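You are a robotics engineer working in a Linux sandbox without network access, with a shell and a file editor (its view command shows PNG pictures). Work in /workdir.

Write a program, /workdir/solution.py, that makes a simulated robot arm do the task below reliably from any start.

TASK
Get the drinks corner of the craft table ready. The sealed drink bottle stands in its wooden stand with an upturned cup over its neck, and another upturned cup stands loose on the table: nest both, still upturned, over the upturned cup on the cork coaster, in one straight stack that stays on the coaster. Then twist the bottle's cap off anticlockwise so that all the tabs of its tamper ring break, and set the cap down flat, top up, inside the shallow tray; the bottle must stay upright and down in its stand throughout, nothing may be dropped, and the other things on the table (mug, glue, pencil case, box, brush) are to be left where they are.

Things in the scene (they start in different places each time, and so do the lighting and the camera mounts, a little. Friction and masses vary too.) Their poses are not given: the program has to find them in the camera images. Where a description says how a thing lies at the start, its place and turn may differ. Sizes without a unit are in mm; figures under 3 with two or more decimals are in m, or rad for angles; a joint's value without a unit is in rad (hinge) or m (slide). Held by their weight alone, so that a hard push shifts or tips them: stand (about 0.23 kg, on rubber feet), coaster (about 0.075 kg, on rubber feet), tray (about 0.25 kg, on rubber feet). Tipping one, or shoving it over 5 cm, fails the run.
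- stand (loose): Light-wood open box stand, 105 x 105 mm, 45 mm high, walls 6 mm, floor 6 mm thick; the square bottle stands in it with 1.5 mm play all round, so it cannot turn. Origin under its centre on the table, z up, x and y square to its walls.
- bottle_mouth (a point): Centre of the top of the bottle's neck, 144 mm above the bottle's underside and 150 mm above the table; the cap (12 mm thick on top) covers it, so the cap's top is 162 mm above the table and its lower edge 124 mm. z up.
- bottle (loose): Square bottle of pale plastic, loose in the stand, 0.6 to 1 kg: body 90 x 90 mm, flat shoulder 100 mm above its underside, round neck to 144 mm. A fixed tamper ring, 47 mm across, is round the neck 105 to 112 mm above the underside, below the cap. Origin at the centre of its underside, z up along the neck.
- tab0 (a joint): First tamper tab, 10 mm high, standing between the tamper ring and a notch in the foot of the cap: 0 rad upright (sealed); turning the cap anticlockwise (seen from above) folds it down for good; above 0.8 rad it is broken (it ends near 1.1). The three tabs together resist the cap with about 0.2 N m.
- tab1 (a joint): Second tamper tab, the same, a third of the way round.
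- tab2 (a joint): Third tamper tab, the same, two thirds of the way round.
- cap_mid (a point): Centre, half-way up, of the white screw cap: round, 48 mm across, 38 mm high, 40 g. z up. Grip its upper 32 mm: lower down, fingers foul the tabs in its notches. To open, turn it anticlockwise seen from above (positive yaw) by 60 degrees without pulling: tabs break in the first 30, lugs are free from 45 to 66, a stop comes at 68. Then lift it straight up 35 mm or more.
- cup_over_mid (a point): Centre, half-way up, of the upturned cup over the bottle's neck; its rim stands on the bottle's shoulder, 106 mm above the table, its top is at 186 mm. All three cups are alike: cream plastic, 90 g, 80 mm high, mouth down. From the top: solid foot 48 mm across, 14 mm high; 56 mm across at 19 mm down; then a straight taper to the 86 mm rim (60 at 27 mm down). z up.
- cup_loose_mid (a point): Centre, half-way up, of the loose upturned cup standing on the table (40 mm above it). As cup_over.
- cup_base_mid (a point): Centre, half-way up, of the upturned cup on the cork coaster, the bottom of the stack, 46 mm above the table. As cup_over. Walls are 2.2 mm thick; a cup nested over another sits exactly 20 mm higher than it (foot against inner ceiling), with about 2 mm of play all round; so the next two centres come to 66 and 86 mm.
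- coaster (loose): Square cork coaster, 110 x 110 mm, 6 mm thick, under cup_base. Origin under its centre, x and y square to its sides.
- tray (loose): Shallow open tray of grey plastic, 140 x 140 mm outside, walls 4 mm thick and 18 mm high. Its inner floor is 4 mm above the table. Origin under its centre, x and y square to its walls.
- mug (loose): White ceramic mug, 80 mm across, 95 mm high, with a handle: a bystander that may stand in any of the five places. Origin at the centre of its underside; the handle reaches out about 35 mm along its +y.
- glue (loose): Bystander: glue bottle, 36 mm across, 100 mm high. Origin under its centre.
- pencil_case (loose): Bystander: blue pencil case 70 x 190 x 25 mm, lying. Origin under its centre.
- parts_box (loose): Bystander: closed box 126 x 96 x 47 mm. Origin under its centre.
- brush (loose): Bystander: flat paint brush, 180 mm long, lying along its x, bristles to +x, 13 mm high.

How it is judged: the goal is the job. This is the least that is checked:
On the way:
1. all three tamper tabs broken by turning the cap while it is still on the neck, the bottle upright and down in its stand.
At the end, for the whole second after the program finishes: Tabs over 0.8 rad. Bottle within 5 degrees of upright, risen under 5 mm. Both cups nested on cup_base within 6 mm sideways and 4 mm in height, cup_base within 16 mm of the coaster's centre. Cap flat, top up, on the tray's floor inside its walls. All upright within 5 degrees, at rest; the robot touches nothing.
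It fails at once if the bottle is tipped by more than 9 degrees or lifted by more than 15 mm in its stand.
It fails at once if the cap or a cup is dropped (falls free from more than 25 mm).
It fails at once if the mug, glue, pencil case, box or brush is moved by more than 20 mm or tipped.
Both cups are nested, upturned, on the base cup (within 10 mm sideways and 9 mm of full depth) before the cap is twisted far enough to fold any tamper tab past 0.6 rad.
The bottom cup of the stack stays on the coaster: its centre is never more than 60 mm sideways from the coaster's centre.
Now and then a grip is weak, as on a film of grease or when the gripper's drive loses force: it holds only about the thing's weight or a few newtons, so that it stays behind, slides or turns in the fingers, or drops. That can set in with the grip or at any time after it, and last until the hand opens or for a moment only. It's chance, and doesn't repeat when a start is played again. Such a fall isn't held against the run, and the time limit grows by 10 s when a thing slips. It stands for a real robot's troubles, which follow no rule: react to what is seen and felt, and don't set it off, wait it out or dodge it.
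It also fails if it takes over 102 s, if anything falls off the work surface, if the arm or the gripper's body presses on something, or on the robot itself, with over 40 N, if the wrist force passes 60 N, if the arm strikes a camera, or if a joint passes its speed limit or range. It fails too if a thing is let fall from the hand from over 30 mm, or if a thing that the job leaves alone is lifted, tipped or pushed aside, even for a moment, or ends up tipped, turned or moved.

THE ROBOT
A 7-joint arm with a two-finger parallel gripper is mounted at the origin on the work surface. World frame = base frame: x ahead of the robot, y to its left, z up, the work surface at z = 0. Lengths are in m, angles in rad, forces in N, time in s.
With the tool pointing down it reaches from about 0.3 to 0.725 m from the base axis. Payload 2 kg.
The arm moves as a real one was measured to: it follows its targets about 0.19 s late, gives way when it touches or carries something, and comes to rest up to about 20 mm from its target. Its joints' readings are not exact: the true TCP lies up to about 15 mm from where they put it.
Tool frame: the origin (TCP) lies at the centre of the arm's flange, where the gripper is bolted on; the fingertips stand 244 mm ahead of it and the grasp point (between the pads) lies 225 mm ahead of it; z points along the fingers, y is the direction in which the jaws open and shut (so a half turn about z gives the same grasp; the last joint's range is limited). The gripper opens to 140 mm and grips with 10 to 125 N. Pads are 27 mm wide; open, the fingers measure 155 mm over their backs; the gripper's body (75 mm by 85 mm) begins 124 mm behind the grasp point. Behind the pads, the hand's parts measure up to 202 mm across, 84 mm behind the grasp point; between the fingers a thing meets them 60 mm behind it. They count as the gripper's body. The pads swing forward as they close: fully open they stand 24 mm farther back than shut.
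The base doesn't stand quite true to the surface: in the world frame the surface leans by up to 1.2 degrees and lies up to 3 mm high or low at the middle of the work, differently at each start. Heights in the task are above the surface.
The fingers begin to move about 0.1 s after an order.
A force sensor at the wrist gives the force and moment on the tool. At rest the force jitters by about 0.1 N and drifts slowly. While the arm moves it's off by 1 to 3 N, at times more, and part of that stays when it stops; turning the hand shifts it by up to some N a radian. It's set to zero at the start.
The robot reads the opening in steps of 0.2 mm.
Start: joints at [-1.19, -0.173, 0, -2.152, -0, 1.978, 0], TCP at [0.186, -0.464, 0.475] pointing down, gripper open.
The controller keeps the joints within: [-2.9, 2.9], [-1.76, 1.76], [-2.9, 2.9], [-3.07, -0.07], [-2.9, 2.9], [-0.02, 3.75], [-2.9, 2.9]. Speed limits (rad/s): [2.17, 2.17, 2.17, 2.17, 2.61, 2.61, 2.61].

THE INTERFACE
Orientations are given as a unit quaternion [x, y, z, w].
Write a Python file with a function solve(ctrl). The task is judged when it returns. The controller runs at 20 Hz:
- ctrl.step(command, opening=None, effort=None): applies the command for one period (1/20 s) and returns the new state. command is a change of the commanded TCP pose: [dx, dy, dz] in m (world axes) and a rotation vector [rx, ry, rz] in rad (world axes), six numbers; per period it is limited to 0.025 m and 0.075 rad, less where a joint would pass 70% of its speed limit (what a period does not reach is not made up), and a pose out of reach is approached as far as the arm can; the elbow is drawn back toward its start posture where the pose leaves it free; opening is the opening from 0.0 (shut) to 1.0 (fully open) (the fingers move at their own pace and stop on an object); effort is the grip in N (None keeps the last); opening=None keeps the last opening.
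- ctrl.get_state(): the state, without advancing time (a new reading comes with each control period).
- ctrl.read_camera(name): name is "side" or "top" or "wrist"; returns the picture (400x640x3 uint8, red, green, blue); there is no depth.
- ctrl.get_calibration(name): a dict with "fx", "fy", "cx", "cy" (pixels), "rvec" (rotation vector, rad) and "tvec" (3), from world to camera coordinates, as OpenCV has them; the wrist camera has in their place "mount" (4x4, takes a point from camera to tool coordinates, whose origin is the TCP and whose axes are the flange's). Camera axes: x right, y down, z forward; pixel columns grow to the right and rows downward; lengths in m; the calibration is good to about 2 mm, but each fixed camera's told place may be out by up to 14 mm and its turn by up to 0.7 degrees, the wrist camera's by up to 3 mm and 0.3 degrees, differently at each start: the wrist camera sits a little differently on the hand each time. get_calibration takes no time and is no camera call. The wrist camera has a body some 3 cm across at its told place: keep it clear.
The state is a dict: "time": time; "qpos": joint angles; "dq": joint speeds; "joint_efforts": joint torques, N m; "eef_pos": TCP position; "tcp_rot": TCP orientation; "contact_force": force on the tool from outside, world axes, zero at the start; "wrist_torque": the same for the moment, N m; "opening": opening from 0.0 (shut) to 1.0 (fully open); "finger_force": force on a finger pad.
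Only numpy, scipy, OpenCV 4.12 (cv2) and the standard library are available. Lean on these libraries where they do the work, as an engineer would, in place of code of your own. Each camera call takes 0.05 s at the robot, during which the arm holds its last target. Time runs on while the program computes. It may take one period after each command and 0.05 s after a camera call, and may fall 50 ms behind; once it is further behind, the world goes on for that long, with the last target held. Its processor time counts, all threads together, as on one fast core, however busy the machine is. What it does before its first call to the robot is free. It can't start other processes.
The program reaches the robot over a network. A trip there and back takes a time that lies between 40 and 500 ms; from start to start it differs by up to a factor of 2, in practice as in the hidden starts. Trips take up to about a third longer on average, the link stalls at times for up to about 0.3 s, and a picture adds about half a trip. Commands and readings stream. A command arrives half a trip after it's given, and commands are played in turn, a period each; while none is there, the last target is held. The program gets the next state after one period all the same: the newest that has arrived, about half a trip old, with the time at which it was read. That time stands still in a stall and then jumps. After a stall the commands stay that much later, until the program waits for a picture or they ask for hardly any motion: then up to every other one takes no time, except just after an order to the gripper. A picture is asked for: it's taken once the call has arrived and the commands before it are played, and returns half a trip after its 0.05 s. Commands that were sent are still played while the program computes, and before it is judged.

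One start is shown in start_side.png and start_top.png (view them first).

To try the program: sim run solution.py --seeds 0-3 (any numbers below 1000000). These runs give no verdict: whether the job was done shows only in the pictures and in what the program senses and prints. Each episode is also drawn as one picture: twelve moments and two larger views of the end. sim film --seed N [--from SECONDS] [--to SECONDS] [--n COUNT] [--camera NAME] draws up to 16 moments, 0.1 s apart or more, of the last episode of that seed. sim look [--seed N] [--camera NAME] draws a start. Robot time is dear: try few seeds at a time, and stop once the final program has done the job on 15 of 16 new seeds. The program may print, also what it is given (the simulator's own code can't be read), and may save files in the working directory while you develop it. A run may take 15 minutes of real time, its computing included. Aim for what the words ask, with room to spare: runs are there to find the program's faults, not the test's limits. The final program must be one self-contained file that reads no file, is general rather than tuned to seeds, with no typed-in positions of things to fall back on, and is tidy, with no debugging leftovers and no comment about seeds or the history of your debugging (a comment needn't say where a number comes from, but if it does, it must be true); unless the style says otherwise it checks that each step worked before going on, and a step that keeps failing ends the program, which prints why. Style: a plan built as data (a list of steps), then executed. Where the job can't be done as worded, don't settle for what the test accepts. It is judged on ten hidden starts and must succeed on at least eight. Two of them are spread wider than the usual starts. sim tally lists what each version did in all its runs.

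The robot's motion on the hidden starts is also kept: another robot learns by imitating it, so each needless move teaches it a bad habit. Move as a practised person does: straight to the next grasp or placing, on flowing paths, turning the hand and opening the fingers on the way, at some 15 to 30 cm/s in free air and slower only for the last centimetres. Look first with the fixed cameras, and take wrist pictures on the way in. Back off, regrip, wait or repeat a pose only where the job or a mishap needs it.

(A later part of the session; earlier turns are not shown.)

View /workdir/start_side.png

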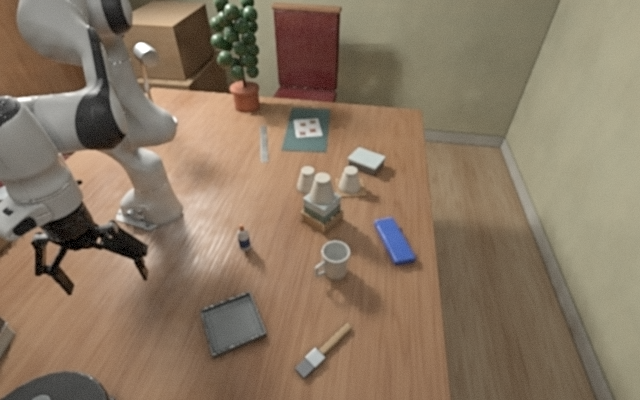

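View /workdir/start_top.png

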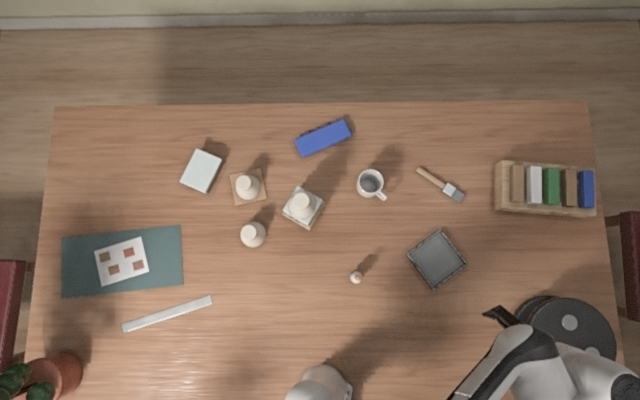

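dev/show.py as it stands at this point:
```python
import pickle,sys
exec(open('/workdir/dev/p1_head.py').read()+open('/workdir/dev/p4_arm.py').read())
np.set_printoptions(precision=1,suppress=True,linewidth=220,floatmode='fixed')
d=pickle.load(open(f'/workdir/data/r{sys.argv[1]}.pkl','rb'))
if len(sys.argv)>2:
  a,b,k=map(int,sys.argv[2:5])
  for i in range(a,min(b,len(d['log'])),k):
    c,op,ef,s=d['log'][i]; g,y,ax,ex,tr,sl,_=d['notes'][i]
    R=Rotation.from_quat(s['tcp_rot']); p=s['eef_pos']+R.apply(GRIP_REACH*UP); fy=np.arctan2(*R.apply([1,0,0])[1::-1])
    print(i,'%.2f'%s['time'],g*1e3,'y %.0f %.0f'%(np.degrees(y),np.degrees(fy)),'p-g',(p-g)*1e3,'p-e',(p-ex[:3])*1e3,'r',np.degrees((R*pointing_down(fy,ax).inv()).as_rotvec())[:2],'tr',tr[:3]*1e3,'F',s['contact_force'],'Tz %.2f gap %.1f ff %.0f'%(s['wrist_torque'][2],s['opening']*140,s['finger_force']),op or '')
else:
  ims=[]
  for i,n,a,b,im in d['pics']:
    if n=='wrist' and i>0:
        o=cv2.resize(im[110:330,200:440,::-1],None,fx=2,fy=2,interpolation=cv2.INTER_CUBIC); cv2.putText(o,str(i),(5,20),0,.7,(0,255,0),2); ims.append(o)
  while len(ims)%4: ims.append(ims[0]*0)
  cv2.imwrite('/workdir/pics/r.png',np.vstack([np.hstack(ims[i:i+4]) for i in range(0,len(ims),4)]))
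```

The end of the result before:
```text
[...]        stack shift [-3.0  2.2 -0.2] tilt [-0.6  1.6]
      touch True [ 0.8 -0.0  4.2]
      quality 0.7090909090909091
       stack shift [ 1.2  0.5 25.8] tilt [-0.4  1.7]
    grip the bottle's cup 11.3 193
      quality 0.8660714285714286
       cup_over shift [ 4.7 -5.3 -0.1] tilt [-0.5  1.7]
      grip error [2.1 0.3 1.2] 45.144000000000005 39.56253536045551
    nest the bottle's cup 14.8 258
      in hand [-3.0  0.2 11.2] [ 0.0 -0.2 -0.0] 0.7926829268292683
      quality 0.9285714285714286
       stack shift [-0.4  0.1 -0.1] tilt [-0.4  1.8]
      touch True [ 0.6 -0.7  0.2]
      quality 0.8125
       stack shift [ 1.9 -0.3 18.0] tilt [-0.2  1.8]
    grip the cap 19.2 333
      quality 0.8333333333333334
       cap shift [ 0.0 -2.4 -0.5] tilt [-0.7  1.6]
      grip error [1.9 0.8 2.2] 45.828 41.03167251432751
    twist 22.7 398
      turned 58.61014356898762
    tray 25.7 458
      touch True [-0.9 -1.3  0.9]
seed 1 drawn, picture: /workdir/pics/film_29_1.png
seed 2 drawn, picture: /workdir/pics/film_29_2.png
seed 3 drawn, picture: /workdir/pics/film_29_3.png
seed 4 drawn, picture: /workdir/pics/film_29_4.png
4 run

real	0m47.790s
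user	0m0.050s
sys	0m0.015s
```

View /workdir/pics/film_29_3.png

```bash
cd /workdir; python3 dev/show.py 3; python3 dev/show.py 3 360 445 2 | cut -c 1-200;  python3 dev/show.py 1 400 470 2 | cut -c 1-200
```

View /workdir/pics/r.png

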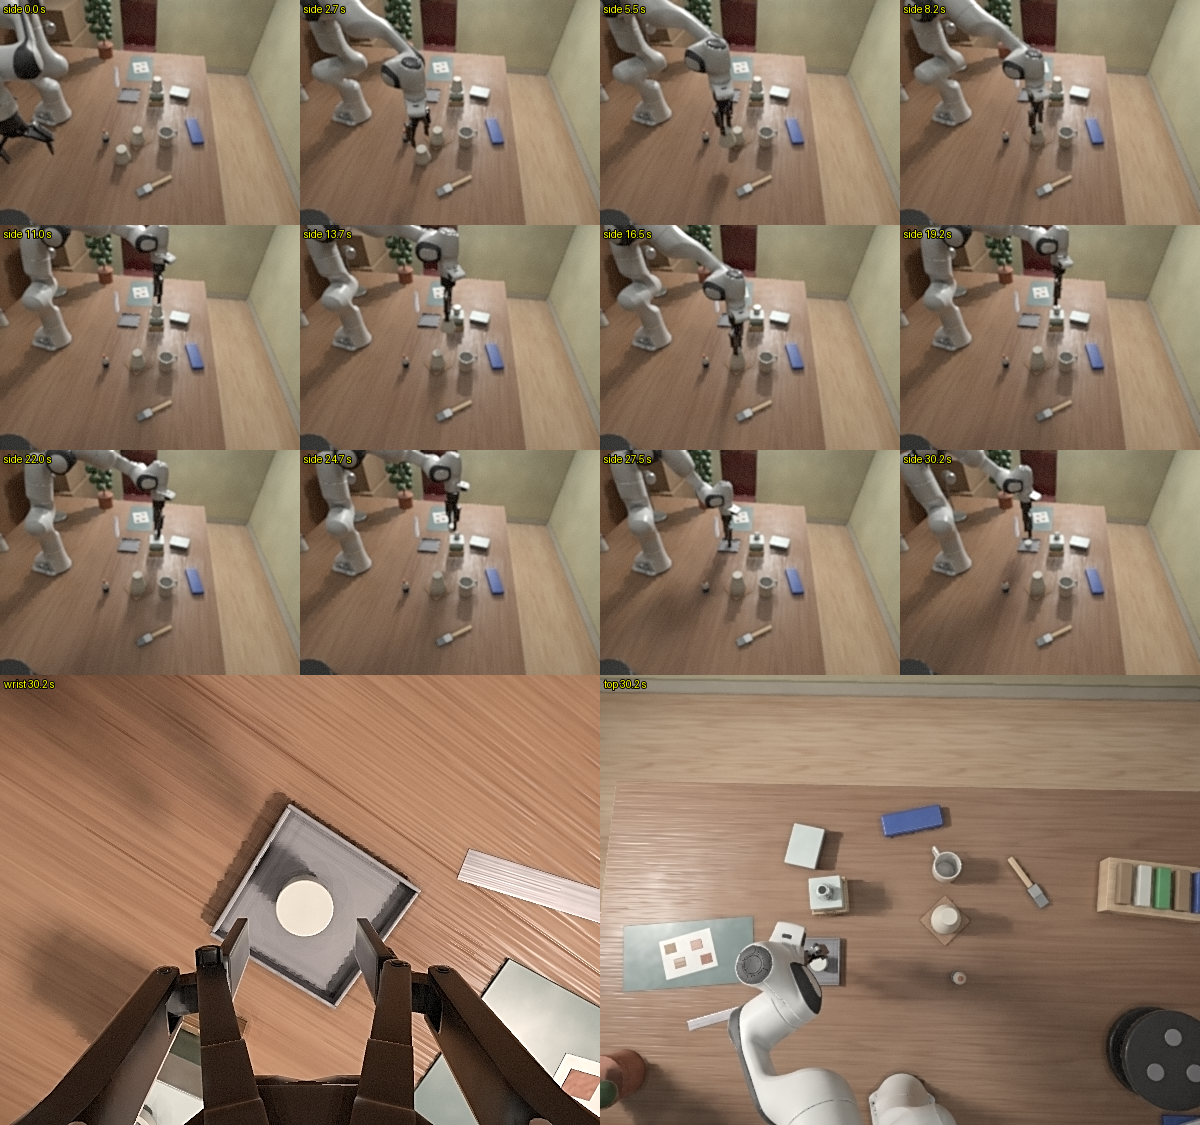

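```text
360 20.51 [588.2 221.4 146.8] y -8 -8 p-g [-0.4  0.8  0.1] p-e [-0.4  0.8 -1.4] r [0.2 0.4] tr [-1.7 -1.2 -1.7] F [-0.7 -0.0 -0.6] Tz -0.00 gap 82.1 ff 0 
362 20.62 [588.2 221.4 146.8] y -8 -8 p-g [-0.3  1.0 -0.6] p-e [-0.3  1.0 -1.1] r [0.2 0.3] tr [-1.7 -1.2 -1.7] F [-0.4 -0.2 -0.5] Tz -0.00 gap 82.1 ff 0 
364 20.71 [588.2 221.4 146.8] y -8 -8 p-g [-0.1  1.2 -0.5] p-e [-0.1  1.2 -0.7] r [0.2 0.3] tr [-1.7 -1.2 -1.7] F [-0.4 -0.2 -0.4] Tz 0.00 gap 70.0 ff 0 
366 20.82 [588.2 221.4 146.8] y -8 -8 p-g [0.8 3.3 0.3] p-e [0.8 3.3 0.2] r [0.4 0.1] tr [-1.7 -1.2 -1.7] F [-0.5  1.0  0.8] Tz 0.01 gap 44.9 ff 60 
368 20.93 [588.2 221.4 146.8] y -8 -8 p-g [0.8 3.4 0.3] p-e [0.8 3.4 0.3] r [0.3 0.0] tr [-1.7 -1.2 -1.7] F [-0.6  0.2  1.1] Tz -0.01 gap 44.9 ff 60 
370 21.02 [588.2 221.4 146.8] y -6 -8 p-g [0.9 3.1 0.3] p-e [0.9 3.1 0.3] r [0.3 0.0] tr [-1.7 -1.2 -1.7] F [-1.0  0.8  1.5] Tz -0.00 gap 44.9 ff 60 
372 21.12 [588.2 221.4 146.8] y -1 -8 p-g [0.9 3.1 0.2] p-e [0.9 3.1 0.2] r [0.2 0.0] tr [-1.7 -1.2 -1.7] F [-0.9  0.4  2.3] Tz -0.01 gap 44.9 ff 60 
374 21.22 [588.2 221.4 146.8] y 4 -7 p-g [0.9 3.1 0.2] p-e [0.9 3.1 0.2] r [0.2 0.0] tr [-1.7 -1.2 -1.7] F [-0.9  0.5  2.5] Tz -0.02 gap 44.9 ff 60 
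376 21.31 [588.2 221.4 146.8] y 9 -5 p-g [0.9 3.1 0.2] p-e [0.9 3.1 0.2] r [0.2 0.0] tr [-1.7 -1.2 -1.7] F [-1.3  0.8  2.6] Tz -0.10 gap 44.9 ff 60 
378 21.42 [588.2 221.4 146.8] y 14 -1 p-g [0.9 2.9 0.3] p-e [0.9 2.9 0.3] r [ 0.2 -0.0] tr [-1.7 -1.2 -1.7] F [-0.6  0.8  2.7] Tz -0.20 gap 44.9 ff 60 
380 21.52 [588.2 221.4 146.8] y 19 4 p-g [0.9 2.9 0.2] p-e [0.9 2.9 0.2] r [0.2 0.0] tr [-1.7 -1.2 -1.7] F [-0.6  0.0  2.7] Tz -0.21 gap 44.9 ff 60 
382 21.62 [588.2 221.4 146.8] y 24 9 p-g [1.0 2.8 0.3] p-e [1.0 2.8 0.3] r [ 0.2 -0.0] tr [-1.7 -1.2 -1.7] F [-0.9 -0.3  3.2] Tz -0.18 gap 44.9 ff 60 
384 21.73 [588.2 221.4 146.8] y 29 14 p-g [1.2 2.8 0.4] p-e [1.2 2.8 0.4] r [ 0.2 -0.0] tr [-1.7 -1.2 -1.7] F [-0.3 -0.1  3.5] Tz -0.14 gap 44.9 ff 60 
386 21.82 [588.2 221.4 146.8] y 35 19 p-g [1.2 2.8 0.4] p-e [1.2 2.8 0.4] r [ 0.2 -0.0] tr [-1.7 -1.2 -1.7] F [-0.7 -0.3  2.5] Tz -0.12 gap 44.9 ff 60 
388 21.93 [588.2 221.4 146.8] y 40 24 p-g [1.3 2.8 0.5] p-e [1.3 2.8 0.5] r [ 0.2 -0.0] tr [-1.7 -1.2 -1.7] F [-1.0  0.7  2.2] Tz -0.04 gap 44.9 ff 60 
390 22.01 [588.2 221.4 146.8] y 45 28 p-g [1.3 2.8 0.5] p-e [1.3 2.8 0.5] r [ 0.2 -0.0] tr [-1.7 -1.2 -1.7] F [-0.8  0.4  1.8] Tz -0.03 gap 44.9 ff 60 
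392 22.12 [588.2 221.4 146.8] y 49 34 p-g [1.4 2.8 0.6] p-e [1.4 2.8 0.6] r [ 0.2 -0.0] tr [-1.7 -1.2 -1.7] F [-1.1 -1.0  1.9] Tz -0.03 gap 44.9 ff 60 
394 22.23 [588.2 221.4 146.8] y 51 40 p-g [1.4 2.8 0.7] p-e [1.4 2.8 0.7] r [ 0.2 -0.0] tr [-1.7 -1.2 -1.7] F [-1.2 -0.2  2.0] Tz -0.02 gap 44.9 ff 60 
396 22.30 [588.2 221.4 146.8] y 51 43 p-g [1.5 2.8 0.7] p-e [1.5 2.8 0.7] r [ 0.2 -0.1] tr [-1.7 -1.2 -1.7] F [-1.4  0.0  2.4] Tz -0.00 gap 44.9 ff 60 
398 22.42 [588.2 221.4 146.8] y 51 48 p-g [1.5 2.9 0.8] p-e [1.5 2.9 0.8] r [ 0.2 -0.1] tr [-1.7 -1.2 -1.7] F [-1.6 -0.1  2.3] Tz -0.01 gap 44.9 ff 60 
400 22.52 [588.2 221.4 146.8] y 51 50 p-g [1.5 2.9 0.8] p-e [1.5 2.9 0.8] r [ 0.2 -0.1] tr [-1.7 -1.2 -1.7] F [-1.1 -0.4  1.9] Tz -0.01 gap 44.9 ff 60 
402 22.61 [588.2 221.4 146.8] y 51 50 p-g [1.5 2.9 0.8] p-e [1.5 2.9 0.8] r [ 0.2 -0.1] tr [-1.7 -1.2 -1.7] F [-1.1 -0.5  1.8] Tz -0.02 gap 44.9 ff 60 
404 22.69 [588.2 221.4 146.8] y 51 51 p-g [1.5 2.9 0.8] p-e [1.5 2.9 0.8] r [ 0.2 -0.1] tr [-1.7 -1.2 -1.7] F [-1.2 -0.4  1.9] Tz -0.03 gap 44.9 ff 60 
406 22.80 [588.2 221.5 147.1] y 51 51 p-g [1.5 2.8 0.6] p-e [1.5 2.8 0.8] r [ 0.2 -0.1] tr [-1.7 -1.2 -1.7] F [-1.0 -0.4  1.7] Tz -0.02 gap 44.9 ff 60 
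408 22.91 [588.2 221.5 148.2] y 51 51 p-g [ 1.5  2.8 -0.6] p-e [1.5 2.9 0.8] r [ 0.2 -0.1] tr [-1.7 -1.2 -1.7] F [-0.9 -0.2  1.5] Tz -0.03 gap 44.9 ff 60 
410 23.01 [588.1 221.5 150.6] y 51 51 p-g [ 1.6  2.8 -3.0] p-e [1.5 2.9 0.7] r [ 0.2 -0.1] tr [-1.7 -1.2 -1.7] F [-0.8 -0.4  1.8] Tz -0.03 gap 44.9 ff 60 
412 23.12 [588.0 221.6 153.6] y 51 51 p-g [ 1.8  2.7 -5.9] p-e [1.6 2.9 0.5] r [ 0.2 -0.1] tr [-1.7 -1.2 -1.7] F [-1.0 -0.1  0.8] Tz -0.02 gap 44.9 ff 60 
414 23.23 [587.9 221.7 156.8] y 51 51 p-g [ 1.8  2.6 -9.0] p-e [ 1.6  2.8 -0.4] r [ 0.2 -0.1] tr [-1.8 -1.2 -1.7] F [-0.6  0.1  0.1] Tz -0.01 gap 44.9 ff 60 
416 23.32 [587.7 221.8 161.0] y 51 51 p-g [  1.8   2.5 -12.7] p-e [ 1.5  2.7 -2.1] r [ 0.2 -0.0] tr [-1.8 -1.3 -1.7] F [-0.5  0.1 -0.9] Tz 0.00 gap 44.9 ff 59 
418 23.40 [587.6 221.9 166.4] y 51 51 p-g [  1.8   2.4 -17.4] p-e [ 1.4  2.7 -4.0] r [0.2 0.0] tr [-1.9 -1.5 -1.7] F [-0.4 -0.2 -1.4] Tz -0.00 gap 44.9 ff 59 
420 23.52 [587.4 222.0 171.9] y 51 51 p-g [  2.0   2.1 -20.4] p-e [ 1.5  2.4 -4.7] r [0.1 0.0] tr [-2.0 -1.6 -1.7] F [-0.6  0.1 -1.5] Tz -0.00 gap 44.9 ff 59 
422 23.62 [587.3 222.1 175.5] y 51 51 p-g [  1.8   1.5 -20.3] p-e [ 1.3  1.8 -5.1] r [0.0 0.1] tr [-2.0 -1.7 -1.7] F [-0.5 -0.0 -1.3] Tz -0.00 gap 44.9 ff 59 
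424 23.72 [587.2 222.1 176.7] y 51 51 p-g [  1.5   1.1 -16.5] p-e [ 1.1  1.3 -5.1] r [-0.0  0.1] tr [-2.1 -1.8 -1.7] F [-0.8  0.2 -1.3] Tz 0.00 gap 44.9 ff 59 
426 23.82 [587.2 222.1 176.8] y 51 51 p-g [  1.5   1.0 -10.8] p-e [ 1.3  1.2 -4.3] r [-0.0  0.1] tr [-2.1 -1.9 -1.7] F [-0.9  0.3 -0.7] Tz 0.00 gap 44.9 ff 59 
428 23.93 [587.2 222.1 177.6] y 51 51 p-g [ 1.4  0.9 -6.1] p-e [ 1.4  1.0 -2.5] r [-0.0  0.0] tr [-2.2 -1.9 -1.7] F [-1.0  0.3 -0.3] Tz 0.00 gap 44.9 ff 59 
430 23.99 [587.1 222.2 181.9] y 51 51 p-g [ 1.5  0.7 -8.2] p-e [ 1.4  0.7 -2.1] r [-0.0 -0.1] tr [-2.2 -1.9 -1.7] F [-1.0 -0.4 -0.3] Tz 0.00 gap 44.9 ff 59 
432 24.12 [585.1 222.5 189.7] y 50 51 p-g [  3.4  -0.1 -14.5] p-e [ 1.2  0.3 -1.3] r [-0.0 -0.1] tr [-2.2 -2.0 -1.7] F [-0.8 -0.2 -0.7] Tz 0.00 gap 44.9 ff 59 
434 24.23 [577.4 223.8 194.9] y 48 51 p-g [ 10.8  -1.8 -19.7] p-e [ 1.0 -0.1 -2.5] r [-0.1 -0.0] tr [-2.2 -2.0 -1.7] F [-1.2 -0.3 -1.3] Tz 0.01 gap 44.9 ff 59 
436 24.32 [562.2 226.3 192.0] y 47 51 p-g [ 25.6  -4.8 -15.2] p-e [ 0.9 -0.7 -5.1] r [-0.1  0.1] tr [-2.3 -2.0 -1.7] F [-0.5 -0.2 -1.5] Tz 0.01 gap 44.9 ff 59 
438 24.43 [541.9 229.7 182.2] y 45 50 p-g [45.3 -8.1 -0.3] p-e [ 2.6 -1.0 -6.3] r [-0.0 -0.0] tr [-2.2 -1.9 -1.7] F [-0.6 -0.6 -1.1] Tz 0.01 gap 44.9 ff 59 
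440 24.50 [520.2 233.3 170.5] y 43 49 p-g [ 64.7 -10.8  16.1] p-e [ 7.6 -1.3 -5.8] r [ 0.1 -0.3] tr [-2.2 -1.9 -1.5] F [ 0.6 -0.5  0.1] Tz 0.01 gap 44.9 ff 59 
442 24.61 [498.5 236.9 158.7] y 42 47 p-g [ 74.7 -12.4  31.4] p-e [ 9.5 -1.5 -0.3] r [ 0.1 -0.5] tr [-2.2 -1.9 -1.4] F [ 0.7 -0.6  0.8] Tz -0.01 gap 44.9 ff 59 
444 24.73 [477.0 240.4 146.5] y 40 45 p-g [ 75.3 -11.2  38.8] p-e [6.9 0.1 2.5] r [ 0.2 -0.7] tr [-2.2 -1.9 -1.3] F [-0.1 -0.8  0.3] Tz 0.00 gap 44.9 ff 59 
400 22.67 [561.8 -38.5 141.2] y -33 -33 p-g [-0.7 -0.1 -0.4] p-e [-0.7 -0.1 -0.4] r [-0.0  0.3] tr [-3.0 -0.9 -1.9] F [0.2 1.0 3.0] Tz 0.03 gap 45.4 ff 60 
402 22.77 [561.8 -38.5 141.2] y -32 -32 p-g [-0.3 -0.1 -0.1] p-e [-0.3 -0.1 -0.1] r [-0.0  0.2] tr [-3.0 -0.9 -1.9] F [0.9 1.3 1.3] Tz 0.02 gap 45.1 ff 59 
404 22.88 [561.8 -38.5 141.2] y -30 -32 p-g [-0.3 -0.1 -0.1] p-e [-0.3 -0.1 -0.1] r [-0.0  0.2] tr [-3.0 -0.9 -1.9] F [0.6 1.3 1.5] Tz 0.03 gap 45.1 ff 59 
406 22.96 [561.8 -38.5 141.2] y -26 -32 p-g [-0.3 -0.1 -0.1] p-e [-0.3 -0.1 -0.1] r [-0.0  0.2] tr [-3.0 -0.9 -1.9] F [0.6 1.3 1.8] Tz 0.02 gap 45.1 ff 59 
408 23.08 [561.8 -38.5 141.2] y -21 -32 p-g [-0.3 -0.1 -0.1] p-e [-0.3 -0.1 -0.1] r [-0.1  0.2] tr [-3.0 -0.9 -1.9] F [0.7 1.3 1.9] Tz 0.01 gap 45.1 ff 59 
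410 23.18 [561.8 -38.5 141.2] y -16 -31 p-g [-0.2  0.0 -0.1] p-e [-0.2  0.0 -0.1] r [-0.1  0.2] tr [-3.0 -0.9 -1.9] F [0.9 0.9 1.9] Tz 0.00 gap 45.1 ff 59 
412 23.27 [561.8 -38.5 141.2] y -11 -28 p-g [-0.2  0.1 -0.2] p-e [-0.2  0.1 -0.2] r [-0.0  0.2] tr [-3.0 -0.9 -1.9] F [0.7 1.3 1.9] Tz -0.08 gap 45.1 ff 59 
414 23.38 [561.8 -38.5 141.2] y -6 -23 p-g [-0.0  0.1 -0.1] p-e [-0.0  0.1 -0.1] r [-0.0  0.1] tr [-3.0 -0.9 -1.9] F [0.4 1.2 2.0] Tz -0.18 gap 45.1 ff 59 
416 23.45 [561.8 -38.5 141.2] y -0 -20 p-g [ 0.1  0.3 -0.1] p-e [ 0.1  0.3 -0.1] r [0.0 0.1] tr [-3.0 -0.9 -1.9] F [0.4 2.0 2.1] Tz -0.18 gap 45.1 ff 59 
418 23.57 [561.8 -38.5 141.2] y 5 -14 p-g [ 0.3  0.3 -0.1] p-e [ 0.3  0.3 -0.1] r [0.0 0.1] tr [-3.0 -0.9 -1.9] F [0.1 2.0 2.6] Tz -0.16 gap 45.1 ff 59 
420 23.66 [561.8 -38.5 141.2] y 10 -9 p-g [ 0.5  0.6 -0.0] p-e [ 0.5  0.6 -0.0] r [0.1 0.1] tr [-3.0 -0.9 -1.9] F [0.2 1.7 2.9] Tz -0.12 gap 45.1 ff 59 
422 23.78 [561.8 -38.5 141.2] y 15 -3 p-g [0.6 1.0 0.3] p-e [0.6 1.0 0.3] r [0.1 0.0] tr [-3.0 -0.9 -1.9] F [-0.2  2.0  3.3] Tz 0.06 gap 45.1 ff 59 
424 23.88 [561.8 -38.5 141.2] y 20 2 p-g [0.7 1.1 0.3] p-e [0.7 1.1 0.3] r [0.1 0.0] tr [-3.0 -0.9 -1.9] F [-0.3  2.7  2.8] Tz -0.02 gap 45.1 ff 59 
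426 23.97 [561.8 -38.5 141.2] y 24 7 p-g [0.7 1.3 0.3] p-e [0.7 1.3 0.3] r [0.2 0.0] tr [-3.0 -0.9 -1.9] F [0.2 3.3 3.3] Tz -0.01 gap 45.1 ff 59 
428 24.05 [561.8 -38.5 141.2] y 26 11 p-g [0.7 1.5 0.3] p-e [0.7 1.5 0.3] r [0.2 0.0] tr [-3.0 -0.9 -1.9] F [-0.6  2.6  2.9] Tz -0.01 gap 45.1 ff 59 
430 24.18 [561.8 -38.5 141.2] y 26 18 p-g [0.7 1.6 0.3] p-e [0.7 1.6 0.3] r [0.2 0.0] tr [-3.0 -0.9 -1.9] F [-0.9  3.0  4.0] Tz 0.01 gap 45.1 ff 59 
432 24.28 [561.8 -38.5 141.2] y 26 22 p-g [0.7 1.8 0.4] p-e [0.7 1.8 0.4] r [ 0.2 -0.0] tr [-3.0 -0.9 -1.9] F [-1.0  2.8  3.7] Tz 0.01 gap 45.1 ff 59 
434 24.37 [561.8 -38.5 141.2] y 26 24 p-g [0.7 1.9 0.4] p-e [0.7 1.9 0.4] r [ 0.2 -0.0] tr [-3.0 -0.9 -1.9] F [-1.4  3.0  3.4] Tz 0.01 gap 45.1 ff 59 
436 24.48 [561.8 -38.5 141.2] y 26 26 p-g [0.7 2.0 0.4] p-e [0.7 2.0 0.4] r [ 0.2 -0.0] tr [-3.0 -0.9 -1.9] F [-1.4  2.8  3.0] Tz 0.01 gap 45.1 ff 59 
438 24.57 [561.8 -38.5 141.2] y 26 26 p-g [0.7 2.1 0.4] p-e [0.7 2.1 0.4] r [ 0.2 -0.0] tr [-3.0 -0.9 -1.9] F [-1.4  2.7  3.0] Tz -0.01 gap 45.1 ff 59 
440 24.68 [561.8 -38.5 141.4] y 26 26 p-g [0.7 2.0 0.2] p-e [0.7 2.1 0.4] r [ 0.2 -0.0] tr [-3.0 -0.9 -1.9] F [-1.2  2.8  3.2] Tz -0.01 gap 45.1 ff 59 
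442 24.77 [561.8 -38.5 142.6] y 26 26 p-g [ 0.7  2.0 -1.0] p-e [0.7 2.1 0.4] r [ 0.2 -0.0] tr [-3.0 -0.9 -1.9] F [-1.0  2.8  3.1] Tz -0.01 gap 45.1 ff 59 
444 24.88 [561.8 -38.4 144.9] y 26 26 p-g [ 0.7  1.9 -3.4] p-e [0.7 2.0 0.4] r [ 0.3 -0.0] tr [-3.0 -0.9 -1.9] F [-1.3  2.8  3.0] Tz -0.00 gap 45.1 ff 59 
446 24.98 [561.8 -38.3 147.9] y 26 26 p-g [ 0.7  1.9 -6.4] p-e [0.7 2.0 0.1] r [ 0.3 -0.0] tr [-3.0 -0.9 -1.9] F [-1.2  2.8  2.6] Tz -0.00 gap 45.1 ff 59 
448 25.08 [561.8 -38.2 151.1] y 26 26 p-g [ 0.5  1.7 -9.3] p-e [ 0.5  2.0 -0.8] r [0.2 0.0] tr [-3.0 -0.9 -1.9] F [0.6 2.8 0.7] Tz 0.04 gap 45.1 ff 59 
450 25.15 [561.8 -38.1 155.3] y 26 26 p-g [  0.4   1.6 -13.3] p-e [ 0.5  1.9 -2.7] r [0.2 0.0] tr [-3.0 -1.0 -1.9] F [ 0.6  2.6 -0.2] Tz 0.05 gap 45.1 ff 59 
452 25.27 [561.8 -37.9 160.7] y 26 26 p-g [  0.1   1.7 -17.9] p-e [ 0.2  2.1 -4.6] r [0.2 0.1] tr [-3.0 -1.1 -1.9] F [ 0.6  2.8 -0.4] Tz 0.05 gap 45.1 ff 59 
454 25.38 [561.9 -37.8 166.2] y 26 26 p-g [  0.0   1.6 -21.4] p-e [ 0.0  2.1 -5.7] r [0.2 0.2] tr [-3.0 -1.2 -1.8] F [ 0.2  2.9 -1.1] Tz 0.04 gap 45.1 ff 59 
456 25.47 [561.9 -37.7 169.9] y 26 26 p-g [  0.0   1.6 -22.0] p-e [ 0.0  2.0 -6.8] r [0.2 0.2] tr [-3.0 -1.3 -1.8] F [ 0.3  2.6 -0.7] Tz 0.05 gap 45.1 ff 59 
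458 25.56 [561.9 -37.6 171.1] y 26 26 p-g [  0.0   1.7 -19.1] p-e [ 0.1  2.0 -7.7] r [0.2 0.2] tr [-3.1 -1.4 -1.8] F [ 0.6  2.6 -1.2] Tz 0.04 gap 45.1 ff 59 
460 25.67 [561.9 -37.6 171.1] y 26 26 p-g [  0.2   1.8 -13.1] p-e [ 0.2  2.0 -6.7] r [0.2 0.2] tr [-3.1 -1.5 -1.8] F [ 0.8  2.7 -0.6] Tz 0.04 gap 45.1 ff 59 
462 25.77 [561.9 -37.6 171.9] y 27 26 p-g [ 0.5  1.9 -8.3] p-e [ 0.5  1.9 -4.8] r [0.2 0.1] tr [-3.1 -1.6 -1.8] F [ 0.4  3.0 -0.4] Tz 0.04 gap 45.1 ff 59 
464 25.88 [561.8 -37.5 176.2] y 27 26 p-g [ 0.7  1.7 -8.3] p-e [ 0.7  1.8 -2.2] r [ 0.2 -0.0] tr [-3.1 -1.7 -1.8] F [ 0.4  3.0 -0.3] Tz 0.05 gap 45.1 ff 59 
466 25.98 [560.6 -35.7 184.3] y 27 26 p-g [  1.9  -0.1 -15.2] p-e [ 0.6  1.8 -1.7] r [ 0.2 -0.1] tr [-3.1 -1.7 -1.8] F [ 0.5  2.9 -0.6] Tz 0.04 gap 45.1 ff 59 
468 26.07 [555.8 -28.8 190.8] y 27 26 p-g [  6.4  -7.2 -21.5] p-e [ 0.4  1.7 -2.8] r [ 0.2 -0.0] tr [-3.1 -1.7 -1.8] F [ 0.8  2.5 -0.6] Tz 0.04 gap 45.1 ff 59
```

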